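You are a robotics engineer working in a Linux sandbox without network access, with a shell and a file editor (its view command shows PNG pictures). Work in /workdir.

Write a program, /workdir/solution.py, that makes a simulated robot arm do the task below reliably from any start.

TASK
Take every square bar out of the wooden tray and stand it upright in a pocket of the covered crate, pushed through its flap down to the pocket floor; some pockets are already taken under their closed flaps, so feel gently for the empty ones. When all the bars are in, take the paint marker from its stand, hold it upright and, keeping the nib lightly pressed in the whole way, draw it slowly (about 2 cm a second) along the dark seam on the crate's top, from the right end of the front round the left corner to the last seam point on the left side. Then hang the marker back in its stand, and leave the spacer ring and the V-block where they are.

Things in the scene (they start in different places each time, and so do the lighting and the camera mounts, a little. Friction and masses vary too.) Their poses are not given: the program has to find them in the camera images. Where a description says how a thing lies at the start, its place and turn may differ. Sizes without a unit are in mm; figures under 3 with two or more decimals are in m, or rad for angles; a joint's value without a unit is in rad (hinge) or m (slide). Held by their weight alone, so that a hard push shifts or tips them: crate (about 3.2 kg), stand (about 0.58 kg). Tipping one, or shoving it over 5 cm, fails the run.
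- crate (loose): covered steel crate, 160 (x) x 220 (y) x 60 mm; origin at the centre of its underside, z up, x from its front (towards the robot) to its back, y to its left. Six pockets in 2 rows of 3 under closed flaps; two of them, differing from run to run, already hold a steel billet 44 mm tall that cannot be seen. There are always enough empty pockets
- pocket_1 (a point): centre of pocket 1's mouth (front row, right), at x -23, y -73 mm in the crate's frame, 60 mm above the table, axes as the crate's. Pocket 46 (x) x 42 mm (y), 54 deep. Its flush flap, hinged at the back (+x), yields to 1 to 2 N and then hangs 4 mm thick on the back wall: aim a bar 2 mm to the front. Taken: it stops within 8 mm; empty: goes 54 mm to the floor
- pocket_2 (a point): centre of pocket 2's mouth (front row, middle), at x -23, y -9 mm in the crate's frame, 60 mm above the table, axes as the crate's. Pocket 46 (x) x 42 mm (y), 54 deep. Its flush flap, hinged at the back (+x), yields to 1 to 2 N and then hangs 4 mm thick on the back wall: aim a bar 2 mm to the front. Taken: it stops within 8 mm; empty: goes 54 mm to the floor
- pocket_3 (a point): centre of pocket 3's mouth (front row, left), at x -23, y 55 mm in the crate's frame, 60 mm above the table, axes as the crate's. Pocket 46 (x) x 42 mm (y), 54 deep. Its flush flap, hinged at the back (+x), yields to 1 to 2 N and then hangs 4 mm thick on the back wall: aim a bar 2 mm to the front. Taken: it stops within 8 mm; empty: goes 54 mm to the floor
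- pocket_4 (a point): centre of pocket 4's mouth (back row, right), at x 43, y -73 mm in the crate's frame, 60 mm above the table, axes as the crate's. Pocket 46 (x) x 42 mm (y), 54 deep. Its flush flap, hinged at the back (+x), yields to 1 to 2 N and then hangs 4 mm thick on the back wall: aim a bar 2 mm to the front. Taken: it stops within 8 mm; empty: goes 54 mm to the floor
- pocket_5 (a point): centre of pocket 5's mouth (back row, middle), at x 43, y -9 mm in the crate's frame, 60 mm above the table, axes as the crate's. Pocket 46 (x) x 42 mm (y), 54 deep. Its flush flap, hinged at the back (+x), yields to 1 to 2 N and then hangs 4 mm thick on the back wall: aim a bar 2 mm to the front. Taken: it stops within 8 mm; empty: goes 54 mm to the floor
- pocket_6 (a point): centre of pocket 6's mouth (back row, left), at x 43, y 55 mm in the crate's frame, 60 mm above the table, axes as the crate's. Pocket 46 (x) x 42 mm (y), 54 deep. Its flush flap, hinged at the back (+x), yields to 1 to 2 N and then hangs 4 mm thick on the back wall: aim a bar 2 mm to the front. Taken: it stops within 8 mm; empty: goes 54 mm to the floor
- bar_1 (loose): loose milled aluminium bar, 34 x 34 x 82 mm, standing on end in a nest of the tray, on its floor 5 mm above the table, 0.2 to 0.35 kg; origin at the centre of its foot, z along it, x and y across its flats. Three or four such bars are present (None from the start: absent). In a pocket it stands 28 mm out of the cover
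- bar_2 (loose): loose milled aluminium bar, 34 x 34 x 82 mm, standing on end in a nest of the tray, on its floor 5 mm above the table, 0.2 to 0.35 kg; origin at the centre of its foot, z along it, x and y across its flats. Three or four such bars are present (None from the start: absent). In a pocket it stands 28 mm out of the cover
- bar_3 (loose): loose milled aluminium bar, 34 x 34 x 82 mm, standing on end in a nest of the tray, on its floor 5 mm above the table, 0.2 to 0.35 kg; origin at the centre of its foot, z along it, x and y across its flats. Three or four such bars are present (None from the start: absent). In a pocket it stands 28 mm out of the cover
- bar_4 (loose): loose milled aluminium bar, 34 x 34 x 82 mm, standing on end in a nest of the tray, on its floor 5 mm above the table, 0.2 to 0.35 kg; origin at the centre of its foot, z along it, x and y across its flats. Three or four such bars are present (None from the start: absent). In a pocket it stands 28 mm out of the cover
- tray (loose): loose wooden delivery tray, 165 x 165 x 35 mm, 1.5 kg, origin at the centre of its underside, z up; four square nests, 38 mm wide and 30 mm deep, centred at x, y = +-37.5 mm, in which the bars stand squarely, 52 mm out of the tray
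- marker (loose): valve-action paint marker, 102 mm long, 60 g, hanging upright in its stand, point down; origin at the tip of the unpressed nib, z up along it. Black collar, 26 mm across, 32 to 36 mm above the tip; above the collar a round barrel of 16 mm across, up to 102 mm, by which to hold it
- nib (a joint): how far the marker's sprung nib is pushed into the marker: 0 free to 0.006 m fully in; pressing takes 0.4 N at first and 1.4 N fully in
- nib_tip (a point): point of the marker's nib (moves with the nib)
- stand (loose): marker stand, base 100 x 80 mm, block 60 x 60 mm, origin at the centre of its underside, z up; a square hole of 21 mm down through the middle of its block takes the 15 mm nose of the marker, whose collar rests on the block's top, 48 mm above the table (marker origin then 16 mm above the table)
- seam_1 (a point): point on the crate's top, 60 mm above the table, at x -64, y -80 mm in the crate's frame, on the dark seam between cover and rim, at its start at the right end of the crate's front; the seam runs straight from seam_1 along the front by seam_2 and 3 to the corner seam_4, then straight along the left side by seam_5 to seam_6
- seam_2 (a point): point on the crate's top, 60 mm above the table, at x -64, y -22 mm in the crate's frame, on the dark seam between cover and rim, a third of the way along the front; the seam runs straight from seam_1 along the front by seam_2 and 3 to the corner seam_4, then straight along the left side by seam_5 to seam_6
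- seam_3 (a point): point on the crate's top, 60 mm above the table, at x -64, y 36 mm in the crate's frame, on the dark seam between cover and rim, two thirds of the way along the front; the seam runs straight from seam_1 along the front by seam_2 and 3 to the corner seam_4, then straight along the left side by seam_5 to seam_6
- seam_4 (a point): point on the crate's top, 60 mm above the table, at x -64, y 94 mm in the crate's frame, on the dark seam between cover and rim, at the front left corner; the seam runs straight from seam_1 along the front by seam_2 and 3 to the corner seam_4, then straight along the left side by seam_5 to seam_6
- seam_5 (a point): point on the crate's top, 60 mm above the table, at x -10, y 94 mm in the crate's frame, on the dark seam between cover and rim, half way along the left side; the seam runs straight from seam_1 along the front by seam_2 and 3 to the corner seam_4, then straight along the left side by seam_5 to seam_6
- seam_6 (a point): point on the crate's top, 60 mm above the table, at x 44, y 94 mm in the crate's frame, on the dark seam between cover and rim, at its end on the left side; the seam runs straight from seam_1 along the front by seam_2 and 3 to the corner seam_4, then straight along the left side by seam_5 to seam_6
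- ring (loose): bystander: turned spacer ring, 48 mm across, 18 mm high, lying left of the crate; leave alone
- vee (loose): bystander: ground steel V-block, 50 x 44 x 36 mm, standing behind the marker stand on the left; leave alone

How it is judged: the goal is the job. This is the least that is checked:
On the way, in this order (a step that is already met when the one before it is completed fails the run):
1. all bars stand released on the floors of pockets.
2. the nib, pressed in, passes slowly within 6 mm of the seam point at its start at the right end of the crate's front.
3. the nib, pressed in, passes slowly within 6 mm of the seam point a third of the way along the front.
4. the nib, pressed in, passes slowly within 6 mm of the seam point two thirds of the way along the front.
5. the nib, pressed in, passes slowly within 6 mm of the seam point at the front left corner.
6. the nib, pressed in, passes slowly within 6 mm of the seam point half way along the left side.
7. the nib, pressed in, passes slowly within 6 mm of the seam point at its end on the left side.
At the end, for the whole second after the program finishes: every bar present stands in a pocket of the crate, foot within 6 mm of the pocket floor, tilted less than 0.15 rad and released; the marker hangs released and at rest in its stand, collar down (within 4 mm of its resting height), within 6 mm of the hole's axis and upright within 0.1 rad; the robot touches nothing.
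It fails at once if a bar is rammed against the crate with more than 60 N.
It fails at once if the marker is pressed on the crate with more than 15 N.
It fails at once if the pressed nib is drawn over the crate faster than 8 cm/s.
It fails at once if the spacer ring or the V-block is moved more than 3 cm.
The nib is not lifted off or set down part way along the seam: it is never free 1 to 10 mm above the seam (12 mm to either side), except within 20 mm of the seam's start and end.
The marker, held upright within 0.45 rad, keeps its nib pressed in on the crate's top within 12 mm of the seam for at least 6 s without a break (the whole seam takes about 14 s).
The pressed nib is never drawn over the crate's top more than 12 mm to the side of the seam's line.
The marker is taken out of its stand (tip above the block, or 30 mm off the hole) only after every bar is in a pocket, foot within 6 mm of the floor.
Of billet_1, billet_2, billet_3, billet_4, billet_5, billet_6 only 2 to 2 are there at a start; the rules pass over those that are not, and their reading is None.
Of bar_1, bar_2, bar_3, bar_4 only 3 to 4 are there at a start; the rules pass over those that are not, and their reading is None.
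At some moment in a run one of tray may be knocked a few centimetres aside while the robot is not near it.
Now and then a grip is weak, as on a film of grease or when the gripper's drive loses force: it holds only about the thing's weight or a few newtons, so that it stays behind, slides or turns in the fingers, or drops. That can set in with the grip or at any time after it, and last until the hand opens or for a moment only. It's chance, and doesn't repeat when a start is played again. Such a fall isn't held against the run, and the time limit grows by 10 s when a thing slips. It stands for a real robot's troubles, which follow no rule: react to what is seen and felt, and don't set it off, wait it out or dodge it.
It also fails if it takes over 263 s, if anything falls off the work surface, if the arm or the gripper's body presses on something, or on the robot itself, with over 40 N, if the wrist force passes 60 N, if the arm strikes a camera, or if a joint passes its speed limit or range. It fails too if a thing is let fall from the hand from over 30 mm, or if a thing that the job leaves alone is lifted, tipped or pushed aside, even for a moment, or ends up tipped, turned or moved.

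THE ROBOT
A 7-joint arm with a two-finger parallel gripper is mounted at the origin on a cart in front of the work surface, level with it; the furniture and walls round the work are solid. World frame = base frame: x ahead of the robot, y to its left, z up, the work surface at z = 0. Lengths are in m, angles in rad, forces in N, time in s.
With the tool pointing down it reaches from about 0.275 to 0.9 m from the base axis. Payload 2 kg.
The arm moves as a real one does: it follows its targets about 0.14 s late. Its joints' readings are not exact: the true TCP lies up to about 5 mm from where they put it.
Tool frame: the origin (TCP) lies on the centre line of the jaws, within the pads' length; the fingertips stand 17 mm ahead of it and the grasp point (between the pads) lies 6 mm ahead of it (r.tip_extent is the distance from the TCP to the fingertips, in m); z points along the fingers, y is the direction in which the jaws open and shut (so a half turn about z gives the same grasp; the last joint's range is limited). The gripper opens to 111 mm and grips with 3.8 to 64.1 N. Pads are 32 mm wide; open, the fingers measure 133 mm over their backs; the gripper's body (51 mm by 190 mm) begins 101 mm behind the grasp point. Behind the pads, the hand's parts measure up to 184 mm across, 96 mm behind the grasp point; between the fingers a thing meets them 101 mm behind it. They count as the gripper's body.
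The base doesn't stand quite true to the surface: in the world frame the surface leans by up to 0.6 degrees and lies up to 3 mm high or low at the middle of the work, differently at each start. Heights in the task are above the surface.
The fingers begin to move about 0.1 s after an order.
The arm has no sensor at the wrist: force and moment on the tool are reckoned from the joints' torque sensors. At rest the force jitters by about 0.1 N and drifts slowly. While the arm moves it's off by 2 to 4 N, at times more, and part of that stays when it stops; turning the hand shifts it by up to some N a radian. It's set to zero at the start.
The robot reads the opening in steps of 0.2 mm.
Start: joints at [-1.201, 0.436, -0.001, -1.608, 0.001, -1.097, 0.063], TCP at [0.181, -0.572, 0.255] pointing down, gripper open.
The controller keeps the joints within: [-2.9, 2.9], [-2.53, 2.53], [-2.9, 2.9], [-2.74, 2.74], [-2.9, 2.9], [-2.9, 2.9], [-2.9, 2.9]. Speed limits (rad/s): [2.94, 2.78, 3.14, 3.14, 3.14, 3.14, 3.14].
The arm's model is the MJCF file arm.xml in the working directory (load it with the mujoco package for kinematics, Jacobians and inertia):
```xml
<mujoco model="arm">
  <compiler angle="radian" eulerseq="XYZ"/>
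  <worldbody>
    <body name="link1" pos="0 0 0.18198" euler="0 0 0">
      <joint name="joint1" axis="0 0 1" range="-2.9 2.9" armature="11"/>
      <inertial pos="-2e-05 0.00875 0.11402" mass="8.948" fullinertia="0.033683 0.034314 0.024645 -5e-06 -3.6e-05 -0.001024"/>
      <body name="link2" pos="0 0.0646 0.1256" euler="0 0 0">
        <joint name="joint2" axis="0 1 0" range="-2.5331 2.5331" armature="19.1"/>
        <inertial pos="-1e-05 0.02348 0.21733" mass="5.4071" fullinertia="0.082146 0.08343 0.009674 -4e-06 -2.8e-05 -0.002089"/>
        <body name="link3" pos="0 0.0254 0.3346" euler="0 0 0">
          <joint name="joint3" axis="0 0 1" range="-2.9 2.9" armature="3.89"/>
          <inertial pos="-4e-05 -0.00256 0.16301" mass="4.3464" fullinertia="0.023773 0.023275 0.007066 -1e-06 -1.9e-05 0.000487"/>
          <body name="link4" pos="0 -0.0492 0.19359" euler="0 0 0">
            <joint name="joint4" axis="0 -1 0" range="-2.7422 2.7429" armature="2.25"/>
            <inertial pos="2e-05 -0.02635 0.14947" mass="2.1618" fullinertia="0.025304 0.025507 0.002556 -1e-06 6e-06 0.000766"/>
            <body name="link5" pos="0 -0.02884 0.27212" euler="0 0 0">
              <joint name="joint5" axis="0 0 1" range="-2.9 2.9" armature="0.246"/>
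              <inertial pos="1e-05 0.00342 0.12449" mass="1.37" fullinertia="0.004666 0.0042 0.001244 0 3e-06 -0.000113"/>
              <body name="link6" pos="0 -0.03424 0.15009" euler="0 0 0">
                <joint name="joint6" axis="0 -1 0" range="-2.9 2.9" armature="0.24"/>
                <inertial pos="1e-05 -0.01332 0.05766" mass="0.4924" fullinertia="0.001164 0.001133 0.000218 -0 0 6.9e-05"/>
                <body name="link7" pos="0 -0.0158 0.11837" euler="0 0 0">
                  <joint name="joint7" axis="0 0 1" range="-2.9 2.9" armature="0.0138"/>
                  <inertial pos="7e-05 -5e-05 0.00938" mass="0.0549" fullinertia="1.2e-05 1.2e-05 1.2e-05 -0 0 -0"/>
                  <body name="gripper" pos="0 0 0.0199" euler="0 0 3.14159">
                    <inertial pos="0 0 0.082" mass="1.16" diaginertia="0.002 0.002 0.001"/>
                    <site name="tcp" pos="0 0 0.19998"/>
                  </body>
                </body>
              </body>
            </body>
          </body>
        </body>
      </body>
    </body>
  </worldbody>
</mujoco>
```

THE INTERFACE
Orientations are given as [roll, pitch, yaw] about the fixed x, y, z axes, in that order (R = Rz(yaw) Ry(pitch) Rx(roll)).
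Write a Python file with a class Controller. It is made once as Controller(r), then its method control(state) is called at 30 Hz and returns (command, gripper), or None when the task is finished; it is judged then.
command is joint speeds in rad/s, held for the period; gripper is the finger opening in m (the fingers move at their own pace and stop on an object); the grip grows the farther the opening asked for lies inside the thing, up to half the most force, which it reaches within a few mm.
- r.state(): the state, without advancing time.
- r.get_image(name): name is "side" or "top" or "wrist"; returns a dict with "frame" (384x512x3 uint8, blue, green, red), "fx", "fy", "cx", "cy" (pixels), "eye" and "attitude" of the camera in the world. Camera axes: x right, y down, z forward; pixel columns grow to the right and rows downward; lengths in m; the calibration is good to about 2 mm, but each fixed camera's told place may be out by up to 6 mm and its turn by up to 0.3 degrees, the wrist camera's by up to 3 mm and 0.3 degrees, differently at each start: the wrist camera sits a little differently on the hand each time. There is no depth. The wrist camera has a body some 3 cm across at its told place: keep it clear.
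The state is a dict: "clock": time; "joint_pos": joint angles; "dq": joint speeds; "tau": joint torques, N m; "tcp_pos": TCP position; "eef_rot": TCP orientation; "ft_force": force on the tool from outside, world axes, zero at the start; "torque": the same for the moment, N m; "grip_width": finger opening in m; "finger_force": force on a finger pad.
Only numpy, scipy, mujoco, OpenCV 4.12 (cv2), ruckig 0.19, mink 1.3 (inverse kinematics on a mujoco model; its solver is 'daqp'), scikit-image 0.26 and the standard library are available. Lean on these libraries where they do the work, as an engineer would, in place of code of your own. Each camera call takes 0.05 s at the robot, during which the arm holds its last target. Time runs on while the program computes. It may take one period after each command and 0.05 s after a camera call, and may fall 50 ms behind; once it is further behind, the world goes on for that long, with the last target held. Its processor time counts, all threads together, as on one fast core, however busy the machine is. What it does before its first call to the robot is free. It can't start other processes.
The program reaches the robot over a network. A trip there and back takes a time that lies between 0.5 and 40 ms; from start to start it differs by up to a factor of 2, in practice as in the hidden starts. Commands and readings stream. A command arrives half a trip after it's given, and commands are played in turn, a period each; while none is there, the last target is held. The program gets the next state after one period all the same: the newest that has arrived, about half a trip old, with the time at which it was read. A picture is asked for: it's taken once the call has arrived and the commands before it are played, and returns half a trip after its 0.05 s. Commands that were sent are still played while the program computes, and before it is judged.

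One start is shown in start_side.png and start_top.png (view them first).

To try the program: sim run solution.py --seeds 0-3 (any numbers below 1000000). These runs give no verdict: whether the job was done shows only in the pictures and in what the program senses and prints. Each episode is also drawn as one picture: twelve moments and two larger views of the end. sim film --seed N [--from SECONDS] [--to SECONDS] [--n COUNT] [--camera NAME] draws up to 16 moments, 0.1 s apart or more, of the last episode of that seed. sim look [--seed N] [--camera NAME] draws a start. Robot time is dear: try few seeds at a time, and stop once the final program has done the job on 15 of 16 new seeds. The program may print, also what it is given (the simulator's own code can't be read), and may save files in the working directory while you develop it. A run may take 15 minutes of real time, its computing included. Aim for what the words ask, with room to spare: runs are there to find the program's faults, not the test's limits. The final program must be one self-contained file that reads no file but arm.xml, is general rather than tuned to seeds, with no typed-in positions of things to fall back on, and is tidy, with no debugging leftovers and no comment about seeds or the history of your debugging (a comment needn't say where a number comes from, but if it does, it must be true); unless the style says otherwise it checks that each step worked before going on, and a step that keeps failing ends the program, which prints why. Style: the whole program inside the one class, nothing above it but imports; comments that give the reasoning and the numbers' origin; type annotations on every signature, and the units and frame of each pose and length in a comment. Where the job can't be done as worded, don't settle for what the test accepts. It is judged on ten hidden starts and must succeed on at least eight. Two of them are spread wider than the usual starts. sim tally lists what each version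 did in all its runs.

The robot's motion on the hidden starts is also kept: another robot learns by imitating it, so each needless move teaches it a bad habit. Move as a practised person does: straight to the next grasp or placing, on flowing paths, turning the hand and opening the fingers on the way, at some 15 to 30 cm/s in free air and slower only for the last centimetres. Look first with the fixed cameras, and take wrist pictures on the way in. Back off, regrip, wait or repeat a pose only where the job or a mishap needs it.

```bash
cd /workdir; ls -la; cat arm.xml | head -5; sim --help; nproc; python -V
```

View /workdir/start_side.png

View /workdir/start_top.png

```text
total 532
drwxr-xr-x  3 agent agent   4096 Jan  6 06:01 .
drwxr-xr-x 23 root  root    4096 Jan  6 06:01 ..
-rw-r--r--  1 agent agent   2414 Jan  1  1970 arm.xml
drwxr-xr-x  2 agent agent   4096 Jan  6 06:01 pics
-rw-r--r--  1 agent agent 290912 Jan  1  1970 start_side.png
-rw-r--r--  1 agent agent 230034 Jan  1  1970 start_top.png
<mujoco model="arm">
  <compiler angle="radian" eulerseq="XYZ"/>
  <worldbody>
    <body name="link1" pos="0 0 0.18198" euler="0 0 0">
      <joint name="joint1" axis="0 0 1" range="-2.9 2.9" armature="11"/>
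usage: sim [-h] {run,look,film,tally} ...

positional arguments:
  {run,look,film,tally}

options:
  -h, --help            show this help message and exit
4
Python 3.13.15
```

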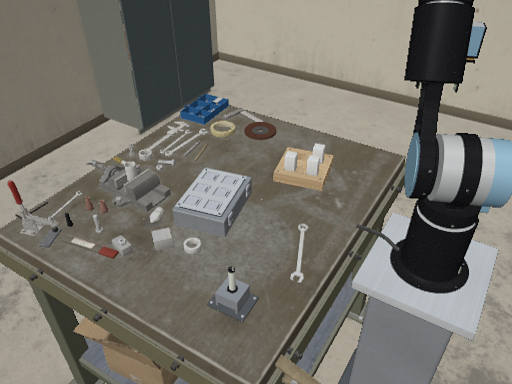

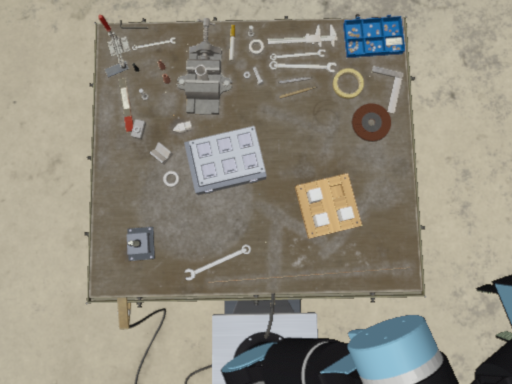

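```bash
cd /workdir; for c in run look film tally; do sim $c --help; done; ls pics; sim look --seed 1; sim look --seed 2 --camera wrist; ls pics
```

```text
usage: sim run [-h] [--seeds SEEDS] [--film] program

positional arguments:
  program

options:
  -h, --help     show this help message and exit
  --seeds SEEDS
  --film
usage: sim look [-h] [--seed SEED] [--camera CAMERA]

options:
  -h, --help       show this help message and exit
  --seed SEED
  --camera CAMERA
usage: sim film [-h] [--seed SEED] [--from START] [--to STOP] [--n N]
                [--camera CAMERA]

options:
  -h, --help       show this help message and exit
  --seed SEED
  --from START
  --to STOP
  --n N
  --camera CAMERA
usage: sim tally [-h] [program]

positional arguments:
  program

options:
  -h, --help  show this help message and exit
picture: /workdir/pics/look_1.png
picture: /workdir/pics/look_2.png
look_1.png
look_2.png
```

View /workdir/pics/look_1.png

View /workdir/pics/look_2.png

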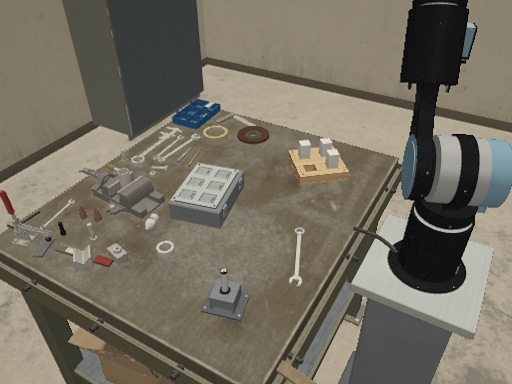

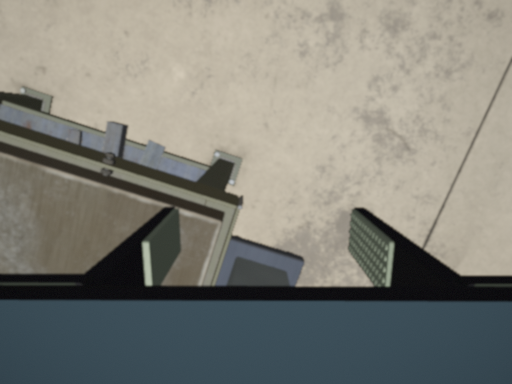

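```bash
cd /workdir; mkdir -p dev data; cat > dev/grab.py <<'E'
import numpy as np, pickle, os, time
class Controller:
    def __init__(s,r):
        s.r=r
        d={n:r.get_image(n) for n in ('top','side','wrist')}
        d['state']=r.state()
        print(r.tip_extent,[a for a in dir(r) if a[0]!='_'])
        print(d['state'])
        for n in ('top','side','wrist'): print(n,{k:v for k,v in d[n].items() if k!='frame'})
        pickle.dump(d,open('/workdir/data/g_%d.pkl'%(time.time()*1000),'wb'))
    def control(s,st): return None
E
sim run dev/grab.py --seeds 0-5; ls data pics
```

```text
seed 0: ran (1.45 s)
  peaks (forces smoothed over 0.04 s; joint_speed as a share of its limit): {'wrist_N': 0.04, 'joint_speed': 0.0}
  printed:
    0.017 ['IKError', 'get_image', 'state', 'tip_extent']
    {'clock': 0.15, 'joint_pos': array([-1.20060259e+00,  4.36243879e-01, -1.09911980e-03, -1.60903894e+00,
            7.60877778e-04, -1.09711808e+00,  6.29909222e-02]), 'dq': array([ 3.07684686e-04,  1.36412867e-04, -1.38005486e-05, -9.96513263e-05,
           -6.21518378e-04,  1.01748018e-04, -4.38871074e-05]), 'tau': array([-1.33795454e-01, -4.47934034e+01, -2.11788920e+00,  1.39016465e+01,
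           -7.02379404e-01, -3.46699637e-02, -7.73237143e-03]), 'tcp_pos': array([ 0.18060795, -0.57171571,  0.25517826]), 'eef_rot': array([-3.14143153e+00,  8.19741623e-04, -1.26493717e+00]), 'ft_force': array([-0.00829811,  0.03505268, -0.0725768 ]), 'torque': array([0.00584167, 0.00210644, 0.00034199]), 'finger_force': 0.0, 'grip_width': 0.111088}
    top {'fx': 447.96374124852736, 'fy': 447.96374124852736, 'cx': 255.798067625455, 'cy': 186.24693828694595, 'eye': array([0.37580262, 0.04089039, 1.37382674]), 'attitude': array([-3.01721698,  0.00359995, -1.56814843])}
    side {'fx': 446.2313816232295, 'fy': 446.2313816232295, 'cx': 254.67590941465087, 'cy': 191.25049758918598, 'eye': array([-0.04497248,  0.9271764 ,  0.85790889]), 'attitude': array([-2.20708102,  0.01498946, -2.59804399])}
    wrist {'fx': 312.89612201944203, 'fy': 312.89612201944203, 'cx': 254.0576159057733, 'cy': 191.65279649093418, 'eye': array([ 0.20575684, -0.63278312,  0.43387956]), 'attitude': array([ 2.92939388e+00, -2.71549561e-04, -2.83637925e+00])}
seed 1: ran (1.46 s)
  peaks (forces smoothed over 0.04 s; joint_speed as a share of its limit): {'wrist_N': 0.03, 'joint_speed': 0.0}
  printed:
    0.017 ['IKError', 'get_image', 'state', 'tip_extent']
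    {'clock': 0.1583, 'joint_pos': array([-1.20063563e+00,  4.36291183e-01, -1.14873277e-03, -1.60897980e+00,
            7.03822839e-04, -1.09707298e+00,  6.29814209e-02]), 'dq': array([ 2.44002659e-04,  4.27376522e-04, -1.09077142e-04,  7.35862659e-04,
           -1.72500218e-04, -7.44012903e-04, -6.19227529e-05]), 'tau': array([ 3.01619425e-01, -4.49344905e+01, -2.00758211e+00,  1.38842957e+01,
           -7.08245073e-01, -8.83923461e-03, -3.08504721e-02]), 'tcp_pos': array([ 0.18056126, -0.57177505,  0.25517736]), 'eef_rot': array([-3.14149956e+00,  7.58368458e-04, -1.26497965e+00]), 'ft_force': array([ 0.00040925,  0.0528462 , -0.01374465]), 'torque': array([ 0.005525  , -0.01225829,  0.00974353]), 'finger_force': 0.0, 'grip_width': 0.111088}
    top {'fx': 447.96374124852736, 'fy': 447.96374124852736, 'cx': 255.798067625455, 'cy': 186.24693828694595, 'eye': array([0.3866607 , 0.03859488, 1.3676492 ]), 'attitude': array([-3.04983107, -0.00542156, -1.58998125])}
    side {'fx': 446.2313816232295, 'fy': 446.2313816232295, 'cx': 254.67590941465087, 'cy': 191.25049758918598, 'eye': array([-0.02028619,  0.93740877,  0.8772764 ]), 'attitude': array([-2.22463575e+00, -1.62597821e-03, -2.61611008e+00])}
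    wrist {'fx': 312.89612201944203, 'fy': 312.89612201944203, 'cx': 254.0576159057733, 'cy': 191.65279649093418, 'eye': array([ 0.20575104, -0.63278624,  0.43388034]), 'attitude': array([ 2.92939877e+00, -2.80933484e-04, -2.83638900e+00])}
seed 2: ran (1.46 s)
  peaks (forces smoothed over 0.04 s; joint_speed as a share of its limit): {'wrist_N': 0.03, 'joint_speed': 0.0}
  printed:
    0.017 ['IKError', 'get_image', 'state', 'tip_extent']
    {'clock': 0.1583, 'joint_pos': array([-1.20057451e+00,  4.36302408e-01, -1.12577214e-03, -1.60819014e+00,
            7.21201750e-04, -1.09709720e+00,  6.30067265e-02]), 'dq': array([-8.58274372e-06,  2.64171947e-04,  3.27630111e-04,  4.46516987e-06,
           -8.94959412e-07,  8.17104239e-04,  1.56505982e-04]), 'tau': array([-2.18612088e-01, -4.48301747e+01, -2.09940075e+00,  1.52032995e+01,
           -7.35073789e-01,  3.19685729e-03,  4.79867995e-02]), 'tcp_pos': array([ 0.18076228, -0.57214239,  0.25546515]), 'eef_rot': array([-3.14142673e+00,  7.26865524e-06, -1.26493054e+00]), 'ft_force': array([-0.09249607,  0.01947176, -0.00884879]), 'torque': array([ 0.00166234,  0.00136156, -0.00086634]), 'finger_force': 0.0, 'grip_width': 0.111088}
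    top {'fx': 447.96374124852736, 'fy': 447.96374124852736, 'cx': 255.798067625455, 'cy': 186.24693828694595, 'eye': array([0.35915847, 0.02064303, 1.39450541]), 'attitude': array([-3.01923244,  0.0133481 , -1.60004942])}
    side {'fx': 446.2313816232295, 'fy': 446.2313816232295, 'cx': 254.67590941465087, 'cy': 191.25049758918598, 'eye': array([-0.02399059,  0.9258357 ,  0.87307926]), 'attitude': array([-2.2216597 ,  0.02690758, -2.58974219])}
    wrist {'fx': 312.89612201944203, 'fy': 312.89612201944203, 'cx': 254.0576159057733, 'cy': 191.65279649093418, 'eye': array([ 0.20586666, -0.63303585,  0.43422325]), 'attitude': array([ 2.93016961e+00, -2.19158071e-04, -2.83637687e+00])}
seed 3: ran (1.45 s)
  peaks (forces smoothed over 0.04 s; joint_speed as a share of its limit): {'wrist_N': 0.02, 'joint_speed': 0.0}
  printed:
    0.017 ['IKError', 'get_image', 'state', 'tip_extent']
    {'clock': 0.15, 'joint_pos': array([-1.20056358e+00,  4.36301474e-01, -1.14594098e-03, -1.60817852e+00,
            7.00772624e-04, -1.09710215e+00,  6.29839684e-02]), 'dq': array([ 2.93461389e-04, -1.21670520e-05, -1.66401617e-04, -7.59466811e-05,
            3.84982825e-04,  4.32891925e-04, -6.12840192e-06]), 'tau': array([-3.55942158e-01, -4.51025604e+01, -2.22932141e+00,  1.51276876e+01,
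           -7.41539400e-01,  5.80876084e-03,  1.28891957e-02]), 'tcp_pos': array([ 0.18075314, -0.57214924,  0.25547208]), 'eef_rot': array([-3.14145290e+00, -2.02744275e-06, -1.26490581e+00]), 'ft_force': array([-0.0233084 , -0.02395724, -0.0607297 ]), 'torque': array([ 0.0062605 , -0.00037378, -0.00259473]), 'finger_force': 0.0, 'grip_width': 0.111088}
    top {'fx': 447.96374124852736, 'fy': 447.96374124852736, 'cx': 255.798067625455, 'cy': 186.24693828694595, 'eye': array([0.36308069, 0.02589835, 1.38640716]), 'attitude': array([-3.02430303,  0.00695217, -1.58319529])}
    side {'fx': 446.2313816232295, 'fy': 446.2313816232295, 'cx': 254.67590941465087, 'cy': 191.25049758918598, 'eye': array([-0.054063  ,  0.9269379 ,  0.85959827]), 'attitude': array([-2.21631113, -0.01433307, -2.54816946])}
    wrist {'fx': 312.89612201944203, 'fy': 312.89612201944203, 'cx': 254.0576159057733, 'cy': 191.65279649093418, 'eye': array([ 0.20586629, -0.63303942,  0.4342235 ]), 'attitude': array([ 2.93017961e+00, -2.13618260e-04, -2.83637280e+00])}
seed 4: ran (1.45 s)
  peaks (forces smoothed over 0.04 s; joint_speed as a share of its limit): {'wrist_N': 0.02, 'joint_speed': 0.0}
  printed:
    0.017 ['IKError', 'get_image', 'state', 'tip_extent']
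    {'clock': 0.15, 'joint_pos': array([-1.20056467e+00,  4.36290585e-01, -1.10009215e-03, -1.60820009e+00,
            7.49147781e-04, -1.09710469e+00,  6.29871254e-02]), 'dq': array([-2.33844984e-04,  3.20810010e-05, -9.04317749e-05,  1.16080715e-04,
           -4.62077140e-05,  5.86350959e-05,  6.13228535e-05]), 'tau': array([ 1.91406361e-01, -4.50631329e+01, -2.02469397e+00,  1.52109436e+01,
           -7.27316669e-01, -1.57156166e-02, -1.50484176e-04]), 'tcp_pos': array([ 0.18078753, -0.57212781,  0.25546585]), 'eef_rot': array([-3.14139143e+00,  1.51391692e-05, -1.26489057e+00]), 'ft_force': array([ 0.07493132, -0.02042904,  0.058381  ]), 'torque': array([-0.00774842, -0.00340777, -0.00407443]), 'finger_force': 0.0, 'grip_width': 0.111088}
    top {'fx': 447.96374124852736, 'fy': 447.96374124852736, 'cx': 255.798067625455, 'cy': 186.24693828694595, 'eye': array([0.38524156, 0.03945169, 1.36692597]), 'attitude': array([-3.01953301, -0.00562266, -1.60301924])}
    side {'fx': 446.2313816232295, 'fy': 446.2313816232295, 'cx': 254.67590941465087, 'cy': 191.25049758918598, 'eye': array([-0.03241519,  0.93975832,  0.87914485]), 'attitude': array([-2.20389014, -0.02786452, -2.56808465])}
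    wrist {'fx': 312.89612201944203, 'fy': 312.89612201944203, 'cx': 254.0576159057733, 'cy': 191.65279649093418, 'eye': array([ 0.20585271, -0.6330434 ,  0.43422396]), 'attitude': array([ 2.93017835e+00, -2.29116102e-04, -2.83638672e+00])}
seed 5: ran (1.45 s)
  peaks (forces smoothed over 0.04 s; joint_speed as a share of its limit): {'wrist_N': 0.02, 'joint_speed': 0.0}
  printed:
    0.017 ['IKError', 'get_image', 'state', 'tip_extent']
    {'clock': 0.15, 'joint_pos': array([-1.20066579e+00,  4.36280429e-01, -1.16084071e-03, -1.60897811e+00,
            7.19393246e-04, -1.09710325e+00,  6.29983487e-02]), 'dq': array([ 8.26029748e-05, -5.98890956e-06, -2.94586091e-04, -1.15481586e-04,
           -3.97613097e-04, -1.59156622e-03,  3.73904954e-04]), 'tau': array([-1.98180761e-01, -4.47396824e+01, -2.08802311e+00,  1.38982254e+01,
           -7.31624773e-01,  4.71490296e-02, -7.52896383e-03]), 'tcp_pos': array([ 0.18053822, -0.57177144,  0.25518441]), 'eef_rot': array([-3.14149196e+00,  7.76695613e-04, -1.26504481e+00]), 'ft_force': array([-0.06210351, -0.06419504,  0.03759526]), 'torque': array([-0.00134869, -0.01149465,  0.01004526]), 'finger_force': 0.0, 'grip_width': 0.111088}
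    top {'fx': 447.96374124852736, 'fy': 447.96374124852736, 'cx': 255.798067625455, 'cy': 186.24693828694595, 'eye': array([0.350874  , 0.02463074, 1.39365612]), 'attitude': array([-3.00806008,  0.00711892, -1.59099391])}
    side {'fx': 446.2313816232295, 'fy': 446.2313816232295, 'cx': 254.67590941465087, 'cy': 191.25049758918598, 'eye': array([-0.01541792,  0.92015978,  0.86511025]), 'attitude': array([-2.2367962 ,  0.02200924, -2.60684564])}
    wrist {'fx': 312.89612201944203, 'fy': 312.89612201944203, 'cx': 254.0576159057733, 'cy': 191.65279649093418, 'eye': array([ 0.20576334, -0.63277896,  0.43387704]), 'attitude': array([ 2.92938707e+00, -2.70872508e-04, -2.83637804e+00])}
6 run
data:
g_1799215390072.pkl
g_1799215391734.pkl
g_1799215393331.pkl
g_1799215393378.pkl
g_1799215397628.pkl
g_1799215398865.pkl

pics:
look_1.png
look_2.png
```

```bash
cd /workdir; cat > dev/v1.py <<'E'
import pickle,glob,cv2,numpy as np
from scipy.spatial.transform import Rotation as Ro
def ortho(im,z,x0=.2,x1=.85,y0=-.45,y1=.55,s=.002):
    xs=np.arange(x1,x0,-s); ys=np.arange(y1,y0,-s)
    X,Y=np.meshgrid(xs,ys,indexing='ij')
    P=np.stack([X,Y,X*0+z],-1)-im['eye']
    c=P@Ro.from_euler('xyz',im['attitude']).as_matrix()
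    u=im['fx']*c[...,0]/c[...,2]+im['cx'];v=im['fy']*c[...,1]/c[...,2]+im['cy']
    return cv2.remap(im['frame'],u.astype('f4'),v.astype('f4'),cv2.INTER_CUBIC)
if __name__=='__main__':
  D=[pickle.load(open(f,'rb')) for f in sorted(glob.glob('data/g_*'))]
  o=[ortho(d['top'],.05) for d in D]
  cv2.imwrite('pics/a.png',np.vstack([np.hstack(o[:3]),np.hstack(o[3:])]))
  cv2.imwrite('pics/b.png',cv2.resize(D[0]['side']['frame'][110:340,130:370],None,fx=5,fy=5,interpolation=cv2.INTER_CUBIC))
  d=D[0];s=d['state'];R=Ro.from_euler('xyz',s['eef_rot']).as_matrix()
  print(R.T@(d['wrist']['eye']-s['tcp_pos']),R.T@Ro.from_euler('xyz',d['wrist']['attitude']).as_matrix(),R)
E
python dev/v1.py
```

View /workdir/pics/a.png

View /workdir/pics/b.png

```text
[ 0.06562529 -0.00563268 -0.17875765] [[-6.50004747e-04 -9.77734566e-01 -2.09844458e-01]
 [ 9.99999715e-01 -7.16337588e-04  2.40099072e-04]
 [-3.85072635e-04 -2.09844242e-01  9.77734752e-01]] [[ 3.01118887e-01 -9.53586594e-01  1.56029723e-04]
 [-9.53586606e-01 -3.01118882e-01  5.68927367e-05]
 [-7.26865524e-06 -1.65919332e-04 -9.99999986e-01]]
```

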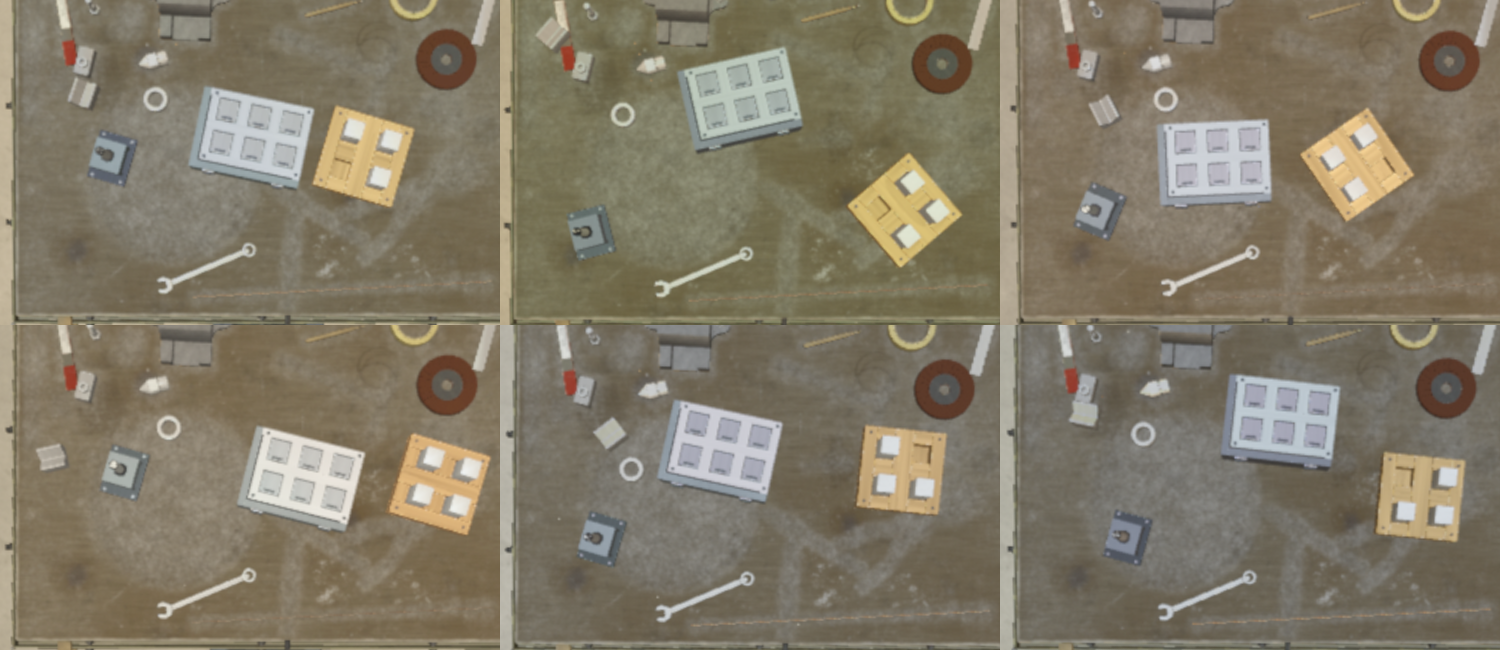

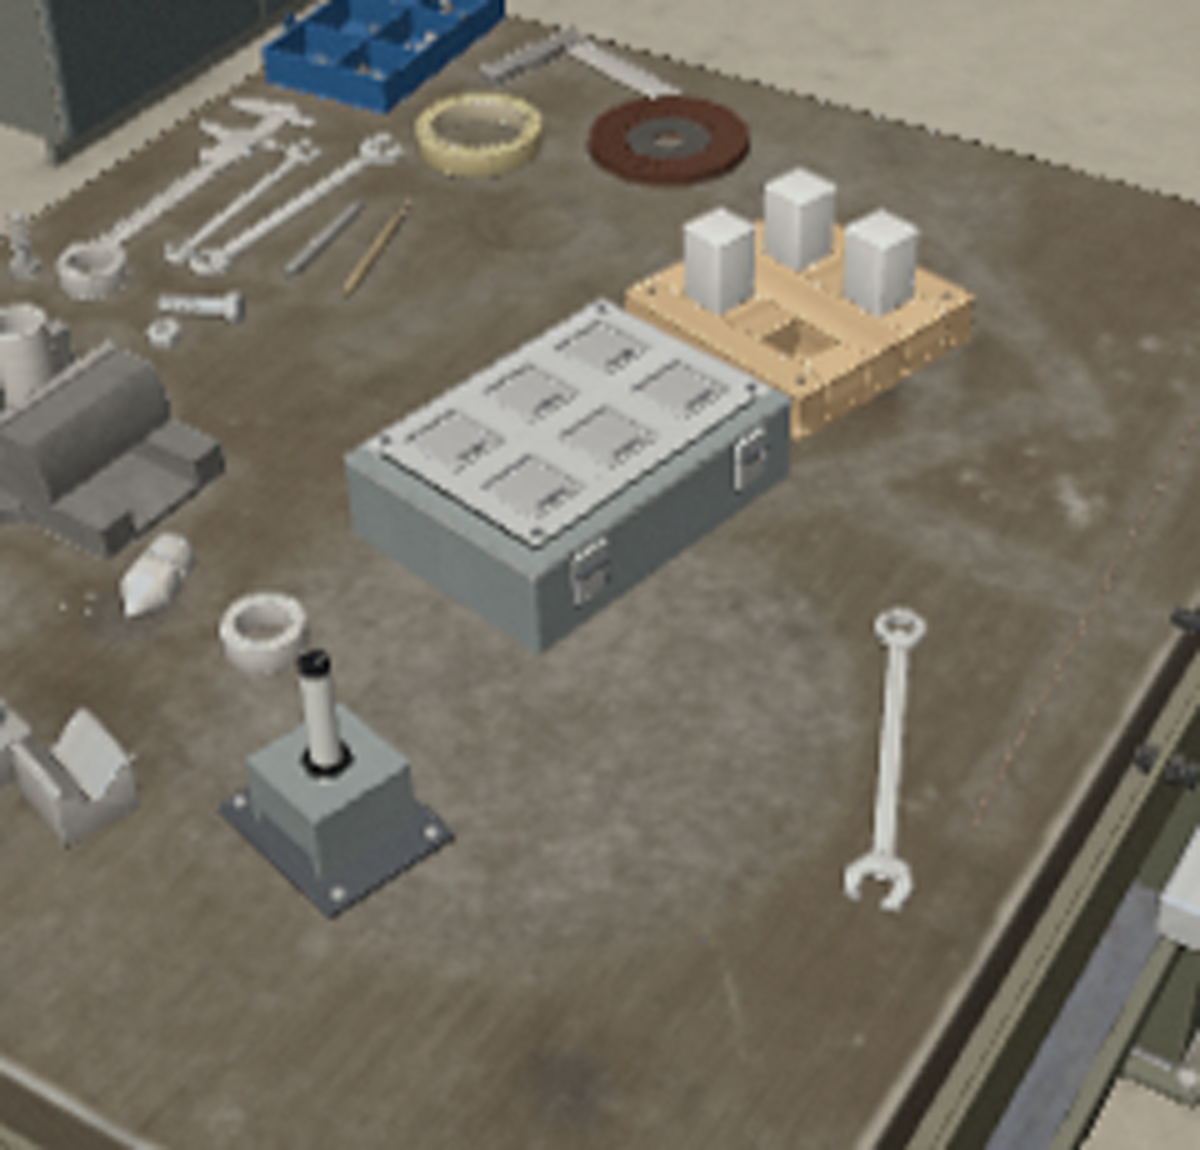

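```bash
cd /workdir; cat > dev/fly.py <<'E'
import numpy as np, pickle, time, mujoco, mink, ruckig
from scipy.spatial.transform import Rotation as Ro
class Controller:
    def __init__(s,r):
        s.r=r; s.m=mujoco.MjModel.from_xml_path('arm.xml'); s.c=mink.Configuration(s.m)
        st=r.state(); s.c.update(st['joint_pos']); 
        s.t=mink.FrameTask('tcp','site',1.,1.); s.p=mink.PostureTask(s.m,cost=np.array([0,0,.02,0,0,0,0])); s.p.set_target(st['joint_pos'])
        s.otg=ruckig.Ruckig(4,1/30); s.i=ruckig.InputParameter(4); s.o=ruckig.OutputParameter(4)
        s.i.current_position=[*st['tcp_pos'],st['eef_rot'][2]]; s.i.max_velocity=[.25,.25,.2,1.2]; s.i.max_acceleration=[.8,.8,.8,4]; s.i.max_jerk=[5,5,5,25]
        s.g=.111; s.log=[]; s.ims=[]; s.done=False; s.gen=s.job(); s.snap('top'); s.snap('side'); s.snap()
    def snap(s,n='wrist'):
        im=s.r.get_image(n); im['name']=n; im['st']=s.r.state(); s.ims.append(im)
    def go(s,*p,every=0):
        s.i.target_position=list(p); k=0; yield
        while not s.done:
            k+=1
            if every and k%every==0: s.snap()
            yield
        for _ in range(12): yield
        s.snap()
    def job(s):
        yield from s.go(.45,-.2,.2,0,every=15)
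        s.g=.056
        yield from s.go(.45,-.2,.13,0)
        yield from s.go(.55,.12,.2,0,every=12)
        s.g=.034
        yield from s.go(.55,.12,.13,0)
        s.g=.111
        yield from s.go(.55,.12,.2,1.57)
        yield from s.go(.36,.38,.24,0.5,every=15)
        s.g=.04
        yield from s.go(.36,.38,.17,0.5)
        s.i.max_velocity=[.02,.02,.02,1.2]
        yield from s.go(.36,.30,.17,0.5)
        yield from s.go(.40,.30,.17,0.5)
    def control(s,st):
        s.st=st
        try: next(s.gen)
        except StopIteration:
            pickle.dump((s.log,s.ims),open('data/fly.pkl','wb')); return None
        s.done=s.otg.update(s.i,s.o)==ruckig.Result.Finished; s.o.pass_to_input(s.i)
        x=np.array(s.o.new_position); q0=s.c.q.copy()
        s.t.set_target(mink.SE3.from_rotation_and_translation(mink.SO3.from_rpy_radians(np.pi,0,x[3]),x[:3]))
        t0=time.process_time()
        for _ in range(2):
            v=mink.solve_ik(s.c,[s.t,s.p],1/30,'daqp',1e-6); s.c.integrate_inplace(v,1/30)
        s.log.append(dict(st,x=x,qc=s.c.q.copy(),cpu=time.process_time()-t0))
        return (s.c.q-q0)*30,s.g
E
sim run dev/fly.py --seeds 1; cat > dev/v2.py <<'E'
import pickle,cv2,numpy as np
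log,ims=pickle.load(open('data/fly.pkl','rb'))
w=[i for i in ims if i['name']=='wrist']; print(len(w))
for k,i in enumerate(w): print(k,i['st']['clock'],i['eye'].round(4),i['st']['tcp_pos'].round(4),np.abs(i['st']['dq']).max().round(2))
f=[i['frame'] for i in w]
while len(f)%4: f.append(f[0]*0)
cv2.imwrite('pics/a.png',np.vstack([np.hstack(f[k:k+4]) for k in range(0,len(f),4)]))
E
python dev/v2.py; python -c "import matplotlib"
```

View /workdir/pics/a.png

```text
seed 1: ran (22.05 s, 0.28 s of it while the program computed)
  peaks (forces smoothed over 0.04 s; joint_speed as a share of its limit): {'wrist_N': 1.46, 'joint_speed': 0.49}
seed 1 drawn, picture: /workdir/pics/film_7_1.png
1 run
20
0 0.1583 [ 0.2058 -0.6328  0.4339] [ 0.1806 -0.5718  0.2552] 0.0
1 0.7083 [ 0.2446 -0.5945  0.4241] [ 0.2195 -0.5264  0.2441] 0.45
2 1.2583 [ 0.3495 -0.4532  0.4107] [ 0.3052 -0.4017  0.2303] 0.57
3 1.8083 [ 0.4451 -0.3047  0.3956] [ 0.39   -0.2766  0.2155] 0.62
4 2.7333 [ 0.5154 -0.1953  0.3794] [ 0.45   -0.201   0.2005] 0.0
5 3.9833 [ 0.5161 -0.1945  0.3095] [ 0.4507 -0.2003  0.1306] 0.0
6 4.4333 [ 0.5257 -0.1796  0.3162] [ 0.4637 -0.1766  0.1399] 0.4
7 4.8833 [ 0.5525 -0.0863  0.335 ] [ 0.4904 -0.0795  0.1584] 0.51
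8 5.3417 [0.5784 0.0139 0.3544] [0.5173 0.0229 0.1781] 0.46
9 5.7917 [0.6043 0.1081 0.3721] [0.5423 0.1099 0.1951] 0.26
10 6.4083 [0.6159 0.125  0.3793] [0.5505 0.1194 0.2005] 0.0
11 7.6583 [0.6161 0.1258 0.3094] [0.5507 0.1202 0.1305] 0.0
12 9.9083 [0.5446 0.1857 0.3793] [0.5504 0.1202 0.2005] 0.0
13 10.4667 [0.5258 0.2201 0.3871] [0.5114 0.166  0.2103] 1.22
14 11.0167 [0.4728 0.3334 0.4026] [0.4294 0.2898 0.2249] 1.4
15 11.5667 [0.4168 0.4153 0.4161] [0.3607 0.3795 0.2385] 0.27
16 12.05 [0.4158 0.4159 0.4189] [0.3609 0.3796 0.2401] 0.0
17 13.3083 [0.4152 0.4168 0.3494] [0.3604 0.3805 0.1705] 0.0
18 17.8917 [0.4153 0.3367 0.3492] [0.3605 0.3004 0.1704] 0.0
19 20.475 [0.4552 0.3364 0.3489] [0.4004 0.3    0.1701] 0.0
Traceback (most recent call last):
  File "<string>", line 1, in <module>
    import matplotlib
ModuleNotFoundError: No module named 'matplotlib'
```

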